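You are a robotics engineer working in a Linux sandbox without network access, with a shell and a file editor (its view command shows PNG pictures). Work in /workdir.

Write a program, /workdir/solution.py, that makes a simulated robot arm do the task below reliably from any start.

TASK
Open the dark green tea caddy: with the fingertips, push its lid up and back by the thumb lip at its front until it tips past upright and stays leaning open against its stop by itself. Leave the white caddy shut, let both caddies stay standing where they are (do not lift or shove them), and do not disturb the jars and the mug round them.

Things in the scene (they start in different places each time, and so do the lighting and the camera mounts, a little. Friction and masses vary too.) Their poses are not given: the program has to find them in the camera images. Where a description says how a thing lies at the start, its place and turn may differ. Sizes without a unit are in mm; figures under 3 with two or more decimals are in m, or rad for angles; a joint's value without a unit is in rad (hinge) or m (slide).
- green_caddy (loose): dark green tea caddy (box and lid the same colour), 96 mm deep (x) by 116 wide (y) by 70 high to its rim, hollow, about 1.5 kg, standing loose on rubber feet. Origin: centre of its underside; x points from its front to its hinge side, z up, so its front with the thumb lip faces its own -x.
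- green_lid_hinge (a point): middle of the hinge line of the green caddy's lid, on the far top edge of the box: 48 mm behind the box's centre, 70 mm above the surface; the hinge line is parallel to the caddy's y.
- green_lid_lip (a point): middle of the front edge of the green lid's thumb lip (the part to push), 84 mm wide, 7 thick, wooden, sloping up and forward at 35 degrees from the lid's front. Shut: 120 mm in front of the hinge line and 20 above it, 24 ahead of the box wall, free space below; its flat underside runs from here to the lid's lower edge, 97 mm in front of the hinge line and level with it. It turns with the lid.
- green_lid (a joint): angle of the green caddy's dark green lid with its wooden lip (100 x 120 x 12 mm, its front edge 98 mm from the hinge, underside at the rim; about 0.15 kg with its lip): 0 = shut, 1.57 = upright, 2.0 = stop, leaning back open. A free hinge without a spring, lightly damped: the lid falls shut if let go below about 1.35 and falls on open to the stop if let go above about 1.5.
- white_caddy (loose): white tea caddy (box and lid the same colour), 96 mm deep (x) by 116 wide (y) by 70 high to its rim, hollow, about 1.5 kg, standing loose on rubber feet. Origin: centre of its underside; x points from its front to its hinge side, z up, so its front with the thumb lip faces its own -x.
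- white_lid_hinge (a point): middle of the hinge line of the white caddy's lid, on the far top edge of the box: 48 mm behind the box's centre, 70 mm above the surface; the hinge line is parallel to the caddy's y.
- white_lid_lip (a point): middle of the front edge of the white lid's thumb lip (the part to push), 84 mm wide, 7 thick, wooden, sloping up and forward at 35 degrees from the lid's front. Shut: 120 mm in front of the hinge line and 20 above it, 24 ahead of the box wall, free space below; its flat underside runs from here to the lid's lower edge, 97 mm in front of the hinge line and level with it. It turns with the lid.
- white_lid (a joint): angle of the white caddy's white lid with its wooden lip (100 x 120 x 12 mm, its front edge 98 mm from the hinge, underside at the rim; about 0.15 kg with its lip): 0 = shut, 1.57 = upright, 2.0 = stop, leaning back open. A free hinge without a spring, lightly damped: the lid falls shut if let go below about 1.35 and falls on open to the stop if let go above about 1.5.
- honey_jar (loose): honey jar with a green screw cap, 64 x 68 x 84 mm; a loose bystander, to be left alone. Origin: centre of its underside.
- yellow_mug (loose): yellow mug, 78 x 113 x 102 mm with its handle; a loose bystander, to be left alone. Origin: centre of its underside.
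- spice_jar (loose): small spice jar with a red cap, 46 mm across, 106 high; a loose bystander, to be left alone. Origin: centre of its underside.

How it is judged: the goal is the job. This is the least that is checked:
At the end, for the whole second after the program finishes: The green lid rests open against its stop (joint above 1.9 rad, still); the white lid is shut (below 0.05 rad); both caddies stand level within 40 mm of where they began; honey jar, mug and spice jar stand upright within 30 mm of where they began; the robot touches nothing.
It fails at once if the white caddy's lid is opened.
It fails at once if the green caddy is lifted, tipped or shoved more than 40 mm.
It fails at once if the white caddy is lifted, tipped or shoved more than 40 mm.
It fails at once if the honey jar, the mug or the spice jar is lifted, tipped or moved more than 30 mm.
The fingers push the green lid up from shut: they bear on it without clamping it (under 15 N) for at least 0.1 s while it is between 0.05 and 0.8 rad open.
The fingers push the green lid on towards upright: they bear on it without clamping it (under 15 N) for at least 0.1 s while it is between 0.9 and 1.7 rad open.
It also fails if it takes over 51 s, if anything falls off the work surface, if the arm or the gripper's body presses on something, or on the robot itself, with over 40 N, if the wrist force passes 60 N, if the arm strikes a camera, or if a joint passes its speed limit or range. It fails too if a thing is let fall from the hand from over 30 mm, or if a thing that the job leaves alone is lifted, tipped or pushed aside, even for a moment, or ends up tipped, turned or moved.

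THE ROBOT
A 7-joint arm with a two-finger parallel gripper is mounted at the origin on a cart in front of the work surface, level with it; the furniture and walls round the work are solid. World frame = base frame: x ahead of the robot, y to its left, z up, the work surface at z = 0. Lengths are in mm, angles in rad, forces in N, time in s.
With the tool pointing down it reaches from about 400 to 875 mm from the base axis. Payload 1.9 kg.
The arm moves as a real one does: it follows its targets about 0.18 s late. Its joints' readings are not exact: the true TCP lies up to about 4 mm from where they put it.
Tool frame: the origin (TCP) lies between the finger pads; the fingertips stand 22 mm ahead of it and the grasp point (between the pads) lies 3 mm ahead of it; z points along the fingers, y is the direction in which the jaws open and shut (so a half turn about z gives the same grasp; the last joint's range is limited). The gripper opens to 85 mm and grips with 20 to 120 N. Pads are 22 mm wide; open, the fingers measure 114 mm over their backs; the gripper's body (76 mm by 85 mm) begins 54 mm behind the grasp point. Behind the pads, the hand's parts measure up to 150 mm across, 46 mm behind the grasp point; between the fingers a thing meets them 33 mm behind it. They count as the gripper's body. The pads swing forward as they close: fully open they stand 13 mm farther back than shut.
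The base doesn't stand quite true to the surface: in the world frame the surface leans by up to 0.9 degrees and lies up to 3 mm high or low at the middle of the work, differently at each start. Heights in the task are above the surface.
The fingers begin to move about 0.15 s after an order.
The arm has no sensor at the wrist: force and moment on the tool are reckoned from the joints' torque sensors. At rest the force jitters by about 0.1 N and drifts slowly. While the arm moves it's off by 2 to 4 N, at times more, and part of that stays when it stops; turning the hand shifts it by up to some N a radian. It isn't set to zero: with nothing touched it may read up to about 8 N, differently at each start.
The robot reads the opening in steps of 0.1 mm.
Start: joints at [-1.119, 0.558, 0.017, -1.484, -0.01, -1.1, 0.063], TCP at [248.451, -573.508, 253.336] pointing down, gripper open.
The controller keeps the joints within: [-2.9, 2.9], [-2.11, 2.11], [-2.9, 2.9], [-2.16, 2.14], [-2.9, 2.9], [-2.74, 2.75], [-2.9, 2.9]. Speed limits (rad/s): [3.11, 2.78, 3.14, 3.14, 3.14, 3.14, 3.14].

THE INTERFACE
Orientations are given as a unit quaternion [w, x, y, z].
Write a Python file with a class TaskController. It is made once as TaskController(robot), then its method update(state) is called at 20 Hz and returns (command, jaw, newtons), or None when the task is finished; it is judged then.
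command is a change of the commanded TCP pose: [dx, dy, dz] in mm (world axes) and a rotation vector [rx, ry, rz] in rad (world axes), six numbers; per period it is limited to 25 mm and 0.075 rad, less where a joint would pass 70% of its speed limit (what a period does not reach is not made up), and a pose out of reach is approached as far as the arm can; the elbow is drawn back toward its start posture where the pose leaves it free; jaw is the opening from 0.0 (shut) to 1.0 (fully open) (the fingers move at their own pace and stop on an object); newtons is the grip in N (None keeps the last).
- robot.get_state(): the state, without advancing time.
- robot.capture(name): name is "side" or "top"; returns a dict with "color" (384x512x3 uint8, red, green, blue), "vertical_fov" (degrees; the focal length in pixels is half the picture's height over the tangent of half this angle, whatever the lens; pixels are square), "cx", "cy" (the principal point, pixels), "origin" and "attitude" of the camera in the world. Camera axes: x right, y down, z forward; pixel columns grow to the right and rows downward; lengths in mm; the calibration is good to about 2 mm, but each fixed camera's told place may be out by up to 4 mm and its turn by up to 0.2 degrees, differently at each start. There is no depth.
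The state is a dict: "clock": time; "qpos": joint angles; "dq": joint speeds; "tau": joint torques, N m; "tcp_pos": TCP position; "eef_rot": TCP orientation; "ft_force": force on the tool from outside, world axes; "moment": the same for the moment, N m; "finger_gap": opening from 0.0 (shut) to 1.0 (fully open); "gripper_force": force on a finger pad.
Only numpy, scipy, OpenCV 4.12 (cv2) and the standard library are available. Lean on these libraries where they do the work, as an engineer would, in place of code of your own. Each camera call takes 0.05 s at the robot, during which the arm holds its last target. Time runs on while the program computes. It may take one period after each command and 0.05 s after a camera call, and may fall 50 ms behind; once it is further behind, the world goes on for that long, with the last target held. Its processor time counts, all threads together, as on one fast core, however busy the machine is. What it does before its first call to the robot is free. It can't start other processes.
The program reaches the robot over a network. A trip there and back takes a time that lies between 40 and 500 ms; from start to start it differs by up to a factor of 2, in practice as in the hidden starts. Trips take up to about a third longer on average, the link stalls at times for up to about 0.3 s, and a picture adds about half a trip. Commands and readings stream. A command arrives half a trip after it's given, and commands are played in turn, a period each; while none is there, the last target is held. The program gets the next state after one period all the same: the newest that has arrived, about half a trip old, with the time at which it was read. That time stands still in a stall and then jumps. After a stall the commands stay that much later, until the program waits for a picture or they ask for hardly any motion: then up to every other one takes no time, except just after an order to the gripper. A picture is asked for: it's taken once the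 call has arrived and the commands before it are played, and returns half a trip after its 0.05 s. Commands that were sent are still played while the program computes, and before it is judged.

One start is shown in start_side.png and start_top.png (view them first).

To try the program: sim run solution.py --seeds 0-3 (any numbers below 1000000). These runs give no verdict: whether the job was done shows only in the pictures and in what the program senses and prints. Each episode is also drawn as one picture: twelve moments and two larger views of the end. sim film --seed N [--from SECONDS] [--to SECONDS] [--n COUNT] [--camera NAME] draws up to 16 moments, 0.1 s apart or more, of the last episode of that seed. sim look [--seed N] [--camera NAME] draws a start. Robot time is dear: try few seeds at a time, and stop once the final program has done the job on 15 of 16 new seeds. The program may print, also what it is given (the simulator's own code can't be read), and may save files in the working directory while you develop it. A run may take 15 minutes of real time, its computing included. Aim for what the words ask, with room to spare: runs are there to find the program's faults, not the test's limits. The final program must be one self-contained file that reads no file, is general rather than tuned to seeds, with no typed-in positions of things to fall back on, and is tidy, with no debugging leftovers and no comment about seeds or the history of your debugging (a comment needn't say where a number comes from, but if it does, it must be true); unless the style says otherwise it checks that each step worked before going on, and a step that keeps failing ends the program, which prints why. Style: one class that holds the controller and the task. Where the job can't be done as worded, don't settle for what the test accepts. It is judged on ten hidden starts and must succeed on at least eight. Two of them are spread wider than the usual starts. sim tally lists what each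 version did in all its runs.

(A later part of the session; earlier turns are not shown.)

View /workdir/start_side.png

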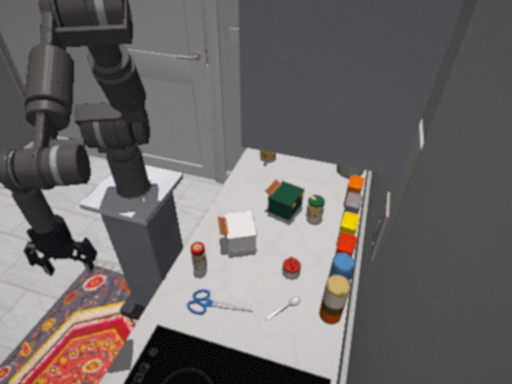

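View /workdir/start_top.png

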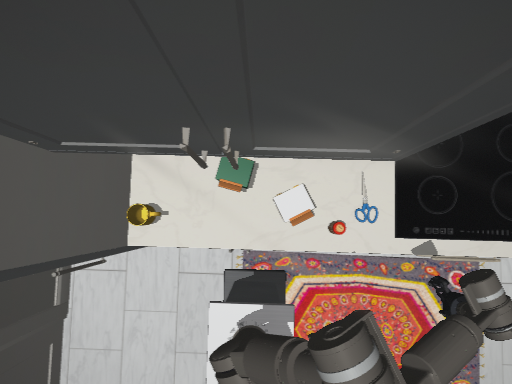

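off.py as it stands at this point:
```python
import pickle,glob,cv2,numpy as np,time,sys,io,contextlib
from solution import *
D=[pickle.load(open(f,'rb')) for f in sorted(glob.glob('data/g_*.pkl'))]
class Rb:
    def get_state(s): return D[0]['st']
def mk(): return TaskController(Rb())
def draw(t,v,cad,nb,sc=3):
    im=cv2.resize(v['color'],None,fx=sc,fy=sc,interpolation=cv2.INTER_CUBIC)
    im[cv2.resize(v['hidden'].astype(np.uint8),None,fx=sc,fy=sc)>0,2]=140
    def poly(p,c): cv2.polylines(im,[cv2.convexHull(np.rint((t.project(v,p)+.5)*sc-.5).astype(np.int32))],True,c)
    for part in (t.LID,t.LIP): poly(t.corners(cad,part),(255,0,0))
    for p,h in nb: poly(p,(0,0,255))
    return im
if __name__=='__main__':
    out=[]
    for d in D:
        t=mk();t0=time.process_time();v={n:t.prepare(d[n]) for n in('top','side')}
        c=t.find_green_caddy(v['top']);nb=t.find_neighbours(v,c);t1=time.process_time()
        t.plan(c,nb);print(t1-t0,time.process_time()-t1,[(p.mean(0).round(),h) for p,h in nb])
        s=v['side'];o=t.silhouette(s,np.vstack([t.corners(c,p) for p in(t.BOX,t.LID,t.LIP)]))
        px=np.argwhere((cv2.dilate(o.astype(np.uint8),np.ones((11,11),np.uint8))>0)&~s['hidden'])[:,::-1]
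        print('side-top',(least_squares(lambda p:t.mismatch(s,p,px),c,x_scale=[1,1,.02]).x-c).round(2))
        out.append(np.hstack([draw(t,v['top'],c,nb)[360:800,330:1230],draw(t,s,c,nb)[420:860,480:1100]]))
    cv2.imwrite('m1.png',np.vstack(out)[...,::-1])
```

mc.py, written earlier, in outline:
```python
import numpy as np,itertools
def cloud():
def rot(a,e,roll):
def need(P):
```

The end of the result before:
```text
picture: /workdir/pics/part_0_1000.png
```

```bash
cd /workdir; for r in 1004-1007 1008-1011 1012-1015; do sim run solution.py --seeds $r --film | grep -v drawn; done; sim tally; python - <<'E'
import cv2,glob,numpy as np
for k,rng in enumerate((range(1000,1008),range(1008,1016))):
    o=[]
    for s in rng:
        im=cv2.imread(glob.glob('pics/film_*_%d.png'%s)[0])[-450:]
        a=np.hstack([im[150:330,130:490],im[140:320,780:1030]]);a=cv2.resize(a,None,fx=1.5,fy=1.5,interpolation=cv2.INTER_CUBIC);cv2.putText(a,str(s),(3,18),0,.7,(0,255,255),2);o.append(a)
    cv2.imwrite('m%d.png'%(k+1),np.vstack([np.hstack(o[i:i+2]) for i in range(0,8,2)]))
E
```

View /workdir/m1.png

View /workdir/m2.png

```text
seed 1004: ran (23.33 s, 1.18 s of it while the program computed)
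  peaks (forces smoothed over 0.04 s; joint_speed as a share of its limit): {'wrist_N': 1.81, 'joint_speed': 0.28}
  printed:
    Green caddy at (544, 114), turned -17 deg; the hand comes in at a slant of 35 deg, 32 deg steep.
    The green lid is open.
seed 1005: ran (23.61 s, 1.1 s of it while the program computed)
  peaks (forces smoothed over 0.04 s; joint_speed as a share of its limit): {'wrist_N': 3.81, 'joint_speed': 0.12}
  printed:
    Green caddy at (529, 213), turned 16 deg; the hand comes in at a slant of -65 deg, 32 deg steep.
    The green lid is open.
seed 1006: ran (23.32 s, 1.15 s of it while the program computed)
  peaks (forces smoothed over 0.04 s; joint_speed as a share of its limit): {'wrist_N': 2.8, 'joint_speed': 0.2}
  printed:
    Green caddy at (441, -245), turned -35 deg; the hand comes in at a slant of 70 deg, 32 deg steep.
    The green lid is open.
seed 1007: ran (23.43 s, 1.14 s of it while the program computed)
  peaks (forces smoothed over 0.04 s; joint_speed as a share of its limit): {'wrist_N': 2.33, 'joint_speed': 0.49}
  printed:
    Green caddy at (518, -173), turned -24 deg; the hand comes in at a slant of 50 deg, 26 deg steep.
    The green lid is open.
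4 run
seed 1008: ran (23.45 s, 1.16 s of it while the program computed)
  peaks (forces smoothed over 0.04 s; joint_speed as a share of its limit): {'wrist_N': 1.59, 'joint_speed': 0.12}
  printed:
    Green caddy at (537, -10), turned 17 deg; the hand comes in at a slant of -45 deg, 26 deg steep.
    The green lid is open.
seed 1009: ran (23.49 s, 1.08 s of it while the program computed)
  peaks (forces smoothed over 0.04 s; joint_speed as a share of its limit): {'wrist_N': 4.86, 'joint_speed': 0.11}
  printed:
    Green caddy at (457, 181), turned -2 deg; the hand comes in at a slant of -95 deg, 20 deg steep.
    The green lid is open.
seed 1010: ran (23.37 s, 1.18 s of it while the program computed)
  peaks (forces smoothed over 0.04 s; joint_speed as a share of its limit): {'wrist_N': 1.02, 'joint_speed': 0.23}
  printed:
    Green caddy at (517, -124), turned 22 deg; the hand comes in at a slant of -35 deg, 32 deg steep.
    The green lid is open.
seed 1011: ran (23.49 s, 0.73 s of it while the program computed)
  peaks (forces smoothed over 0.04 s; joint_speed as a share of its limit): {'wrist_N': 2.02, 'joint_speed': 0.14}
  printed:
    Green caddy at (500, -152), turned -7 deg; the hand comes in at a slant of -50 deg, 20 deg steep.
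    The green lid is open.
4 run
seed 1012: ran (23.49 s, 1.16 s of it while the program computed)
  peaks (forces smoothed over 0.04 s; joint_speed as a share of its limit): {'wrist_N': 1.42, 'joint_speed': 0.49}
  printed:
    Green caddy at (485, 320), turned 12 deg; the hand comes in at a slant of 30 deg, 44 deg steep.
    The green lid is open.
seed 1013: ran (36.17 s, 1.15 s of it while the program computed)
  peaks (forces smoothed over 0.04 s; joint_speed as a share of its limit): {'wrist_N': 2.46, 'joint_speed': 0.29}
  printed:
    Green caddy at (604, 198), turned 3 deg; the hand comes in at a slant of 40 deg, 38 deg steep.
    The lid is up, but not at its stop.
    The lid is up, but not at its stop.
    Giving up: the lid is not open, and no time is left for another try
seed 1014: ran (23.47 s, 1.11 s of it while the program computed)
  peaks (forces smoothed over 0.04 s; joint_speed as a share of its limit): {'wrist_N': 1.29, 'joint_speed': 0.21}
  printed:
    Green caddy at (471, -184), turned 18 deg; the hand comes in at a slant of -40 deg, 26 deg steep.
    The green lid is open.
seed 1015: ran (37.28 s, 1.13 s of it while the program computed)
  peaks (forces smoothed over 0.04 s; joint_speed as a share of its limit): {'wrist_N': 23.01, 'joint_speed': 0.2}
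  printed:
    Green caddy at (433, -260), turned -37 deg; the hand comes in at a slant of 70 deg, 32 deg steep.
    The hand met something firm (9 N) and backs out.
    The lid is still shut.
    The lid is still shut.
    Giving up: the lid is not open, and no time is left for another try
4 run
version 1, grab.py: 4 runs, on seeds 0-3; peak wrist force 0 N, highest fall 0 mm, largest shift of a thing to be left alone 0 mm
version 2, kin.py: 1 runs, on seeds 2; peak wrist force 1 N, highest fall 0 mm, largest shift of a thing to be left alone 0 mm
version 3, kin.py: 1 runs, on seeds 2; peak wrist force 1 N, highest fall 0 mm, largest shift of a thing to be left alone 0 mm
version 4, dev.py: 4 runs, on seeds 0-3; peak wrist force 3 N, highest fall 0 mm, largest shift of a thing to be left alone 0 mm
version 5, dev.py: 4 runs, on seeds 103,139,171,234; peak wrist force 7 N, highest fall 0 mm, largest shift of a thing to be left alone 0 mm
version 6, dev_miss.py: 1 runs, on seeds 82; peak wrist force 2 N, highest fall 0 mm, largest shift of a thing to be left alone 0 mm
version 7, dev_wall.py: 1 runs, on seeds 39; peak wrist force 10 N, highest fall 0 mm, largest shift of a thing to be left alone 3 mm
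version 8, solution.py as it stands: 16 runs, on seeds 1000-1015; peak wrist force 23 N, highest fall 0 mm, largest shift of a thing to be left alone 6 mm
```

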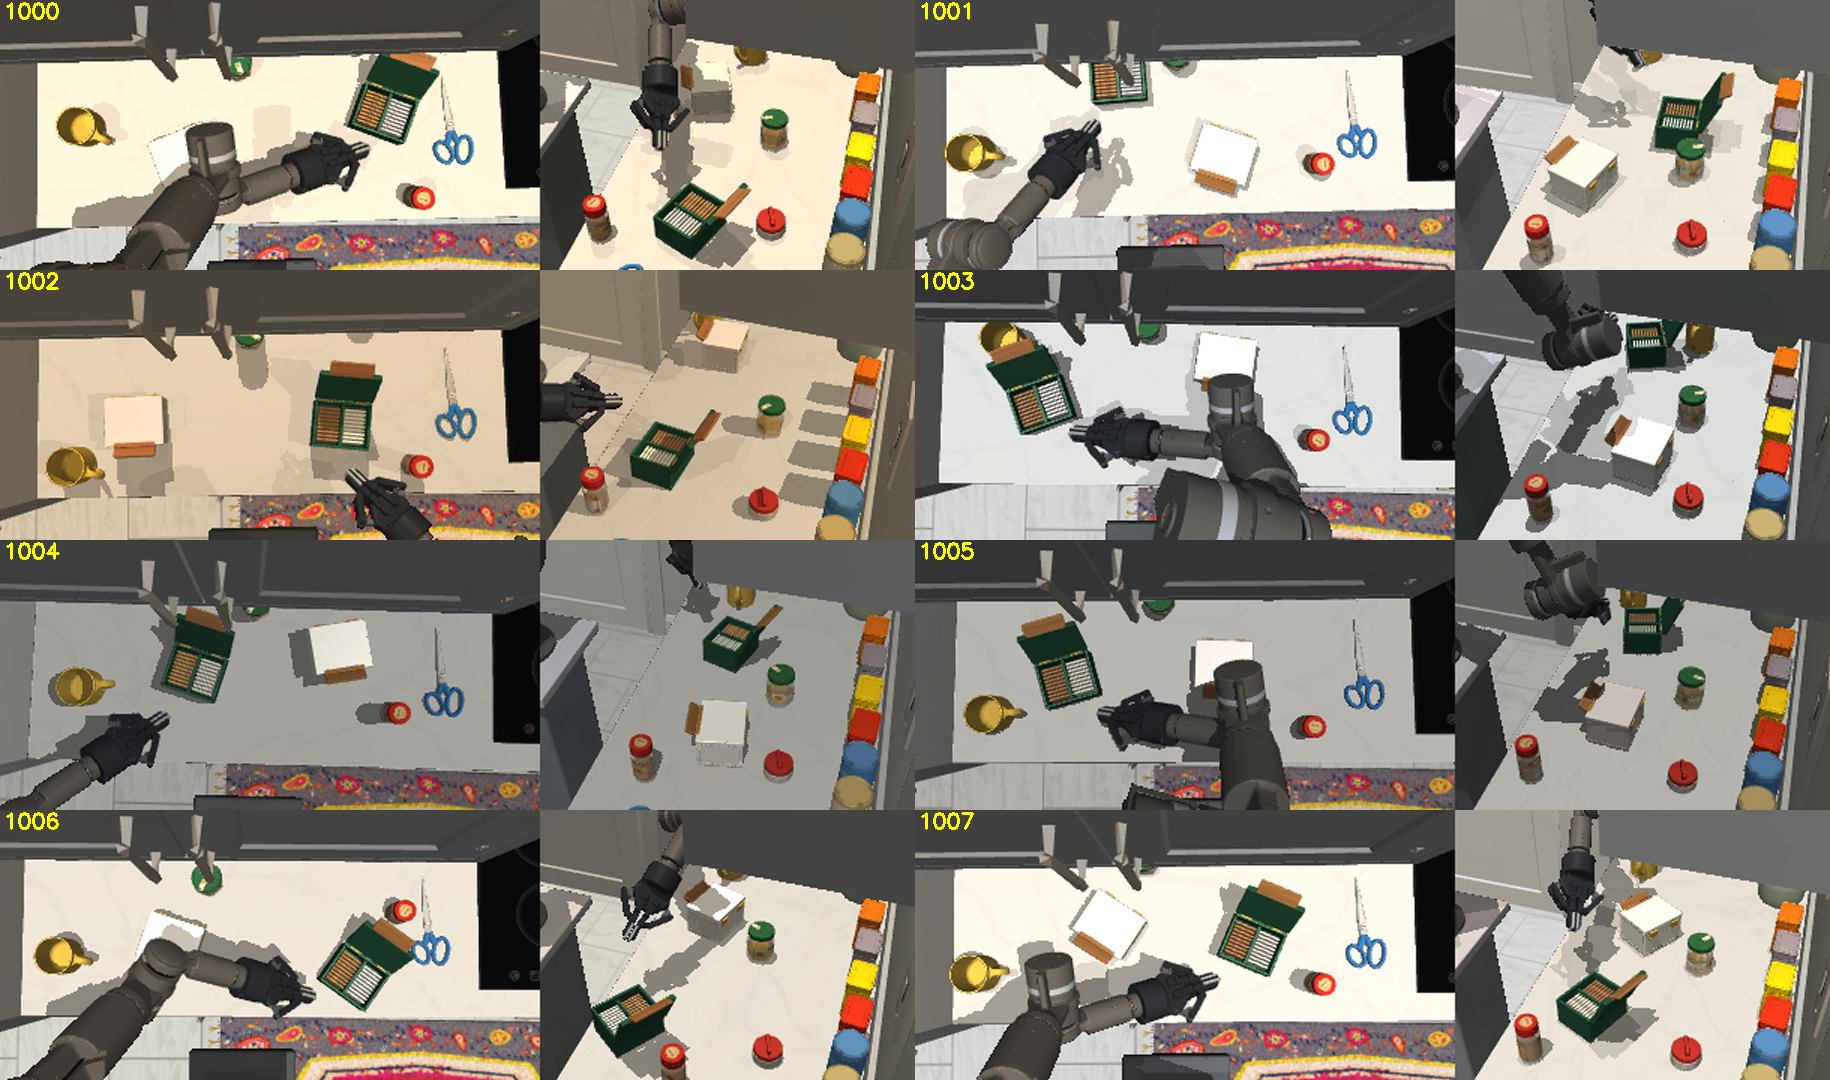

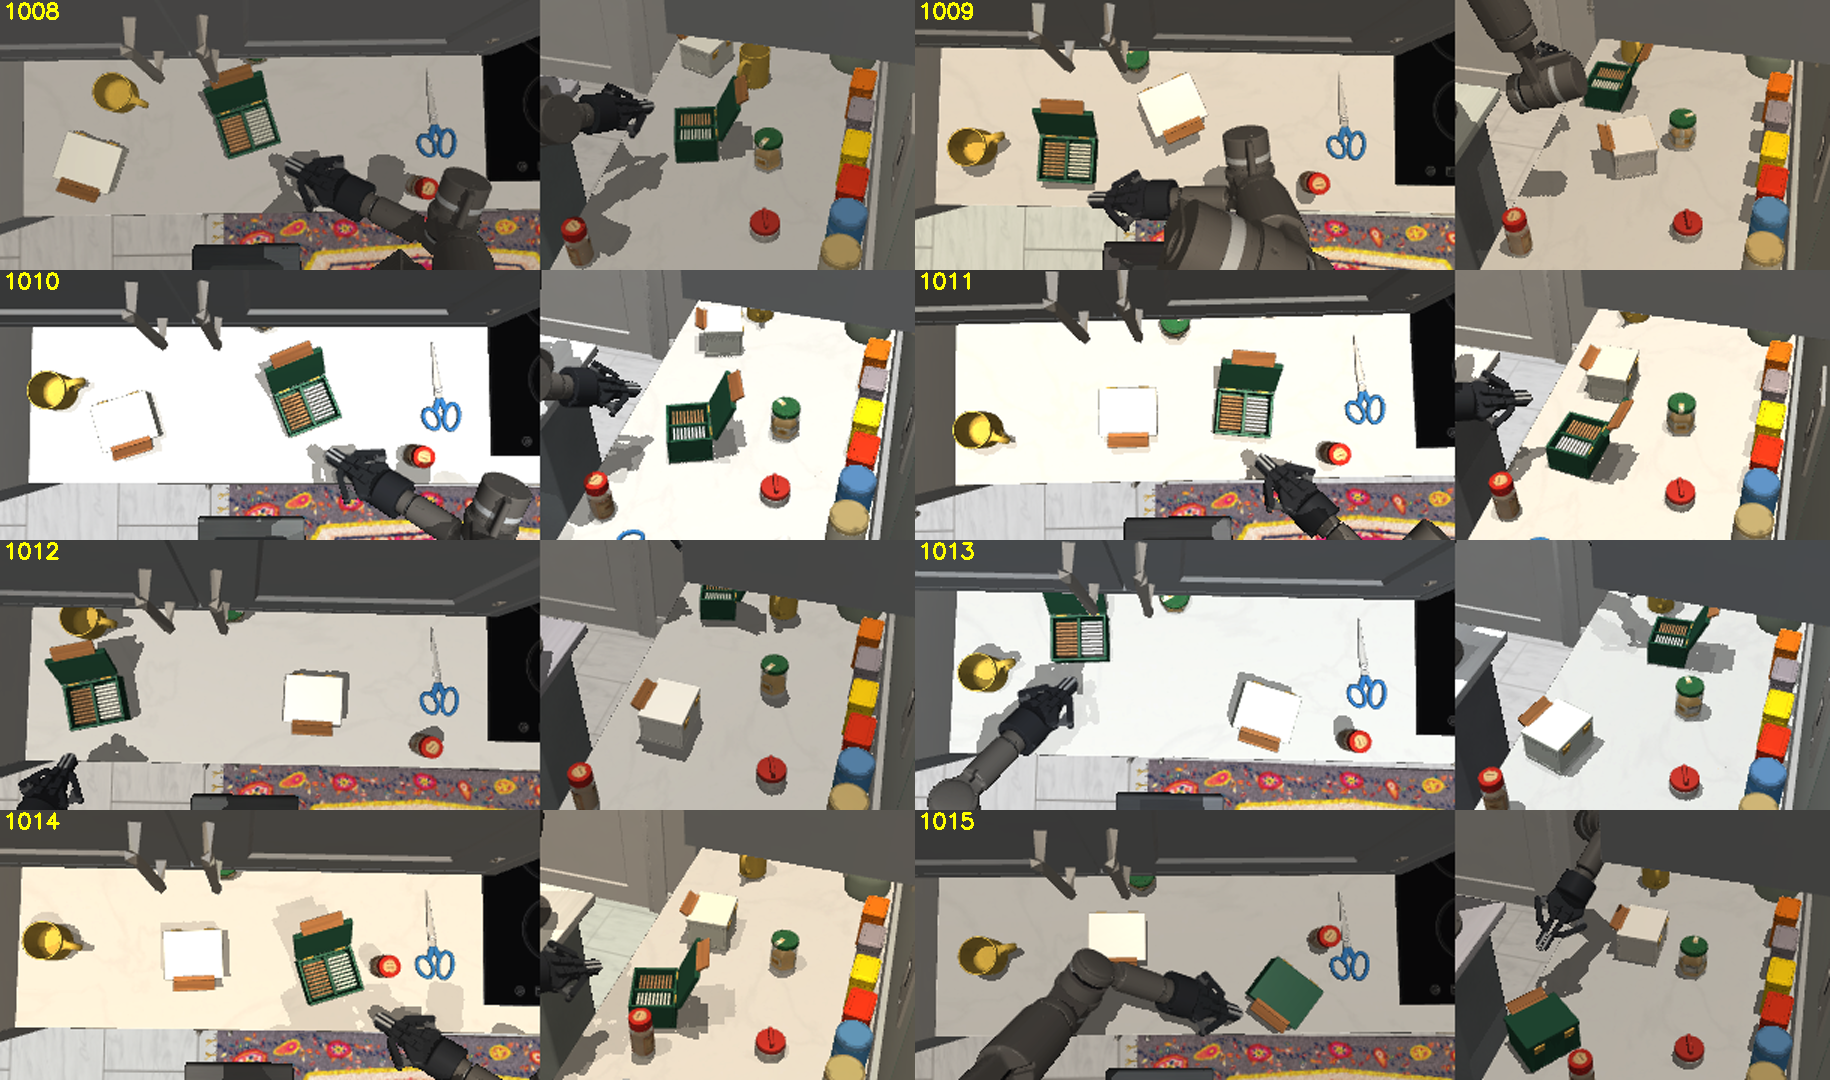

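```bash
cd /workdir; sim film --seed 1015 --from 12.8 --to 19 --n 12 --camera top; cat solution.py tail.py > dev.py; sim run dev.py --seeds 1015; python - <<'E'
from off import *
import os
from mc import C,PAD
np.set_printoptions(precision=1,suppress=True,linewidth=200)
f=sorted(glob.glob('data/r_*.pkl'),key=os.path.getmtime)[-1];d=pickle.load(open(f,'rb'));t=mk();c=d['cad'];print(c,d['grip'],d['marks'])
Ri=t.about_z(-c[2]);i=d['marks'][1][0];F0=d['log'][i][0]['ft_force']
for st,p in d['log'][i-4:i+90:3]:
    tip=st['tcp_pos']+Rotation.from_quat(st['eef_rot'],scalar_first=True).apply([0,0,22]);x=Ri.apply(tip-[c[0],c[1],0])-t.HINGE
    print('%.2f'%st['clock'],x,'r %.0f'%np.hypot(x[0],x[2]),Ri.apply(st['ft_force']-F0))
row=[]
for st,sh in d['shots'][:2]:
  X=Rotation.from_quat(st['eef_rot'],scalar_first=True).apply(C[PAD]+[0,0,22])+st['tcp_pos'];col=[]
  for n in('top','side'):
    v=t.prepare(sh[n]);im=cv2.resize((255*(v['color']/255)**.6).astype(np.uint8),None,fx=8,fy=8,interpolation=cv2.INTER_CUBIC)
    for P in (X,t.corners(c,t.LID),t.corners(c,t.LIP)): cv2.polylines(im,[cv2.convexHull(np.rint((t.project(v,P)+.5)*8-.5).astype(np.int32))],True,(255,0,0))
    u=(t.project(v,t.corners(c,t.LIP)).mean(0)*8).astype(int);col.append(im[u[1]-330:u[1]+270,u[0]-330:u[0]+330])
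  row.append(np.vstack(col))
cv2.imwrite('m1.png',np.hstack(row)[...,::-1])
E
```

View /workdir/m1.png

```text
picture: /workdir/pics/part_1_1015.png
seed 1015: ran (37.28 s, 1.13 s of it while the program computed)
  peaks (forces smoothed over 0.04 s; joint_speed as a share of its limit): {'wrist_N': 23.01, 'joint_speed': 0.2}
  printed:
    Green caddy at (433, -260), turned -37 deg; the hand comes in at a slant of 70 deg, 32 deg steep.
    The hand met something firm (9 N) and backs out.
    The lid is still shut.
    The lid is still shut.
    Giving up: the lid is not open, and no time is left for another try
seed 1015 drawn, picture: /workdir/pics/film_33_1015.png
1 run
[ 432.6 -259.6   -0.6] (np.float64(1.2217304763960306), np.float64(0.5585053606381855), np.float64(28.666666666666668), np.float64(0.0), 1) [(168, 9.6, 9.8), (241, 13.2, 13.45), (436, 22.7, 23.2), (511, 26.9, 27.25), (635, 33.25, 33.45), (678, 35.25, 35.6)]
13.25 [-123.8   31.9  -28.1] r 127 [-2.1  1.  -1.4]
13.40 [-122.9   29.3  -27.9] r 126 [-0.2  0.2  0.6]
13.55 [-122.7   28.7  -27.9] r 126 [ 0.3 -0.2 -0.3]
13.70 [-122.6   28.6  -27.8] r 126 [ 0.2 -0.3 -0.4]
13.85 [-122.6   28.6  -27.8] r 126 [ 0.  -0.1 -0.5]
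14.00 [-122.6   28.5  -27.7] r 126 [ 0.3 -0.1 -0.6]
14.15 [-122.7   28.3  -27.5] r 126 [ 0.4  0.1 -0.5]
14.30 [-122.7   27.9  -27.3] r 126 [ 0.8  0.2 -0.8]
14.45 [-122.6   27.9  -26.4] r 125 [ 0.7 -0.3 -1.3]
14.60 [-122.5   27.9  -23. ] r 125 [-0.9 -0.3 -1.2]
14.75 [-122.4   27.8  -19.4] r 124 [-1.4 -1.1 -1.4]
14.90 [-122.4   27.4  -15.4] r 123 [-1.  -0.7 -0.4]
15.04 [-122.3   26.9  -10.8] r 123 [-1.5  0.5 -1.1]
15.20 [-122.4   27.2   -4.8] r 122 [ 0.1 -0.4  0.2]
15.35 [-122.5   28.     0.4] r 123 [-1.2  0.8 -2.1]
15.50 [-122.5   28.3    7.1] r 123 [-1.  -0.2 -2.5]
15.65 [-121.7   28.5   15.4] r 123 [-0.6  0.4 -2.2]
15.80 [-120.7   28.1   24.5] r 123 [-0.1 -0.1 -3. ]
15.95 [-119.8   27.3   34.1] r 125 [-0.7  0.8 -3. ]
16.09 [-117.2   27.1   43.3] r 125 [-2.2 -2.7 -1. ]
16.25 [-110.5   26.9   53.5] r 123 [-6.4 -1.3  2.9]
16.40 [-103.8   26.7   62.7] r 121 [-7.4  0.3  4.2]
16.55 [-96.2  26.6  71.3] r 120 [-8.5 -1.9  2.4]
16.70 [-87.6  26.6  79.2] r 118 [-8.2 -1.5  4. ]
16.85 [-81.3  26.4  84.1] r 117 [-6.8 -0.4  5.4]
17.00 [-81.5  26.8  84.2] r 117 [-6.6 -0.6  5.5]
17.15 [-86.9  26.3  79.9] r 118 [-8.1  3.2  5.1]
17.30 [-93.1  26.2  72.8] r 118 [-7.9  0.7  4.6]
17.45 [-99.6  26.5  63.7] r 118 [-7.8 -0.   3.4]
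17.60 [-105.5   26.8   54. ] r 119 [-8.6 -0.2  2.7]
17.75 [-110.3   27.    44.2] r 119 [-9.1  0.8  1.7]
17.89 [-113.1   27.2   35.1] r 118 [-8.8 -0.5  1.9]
```

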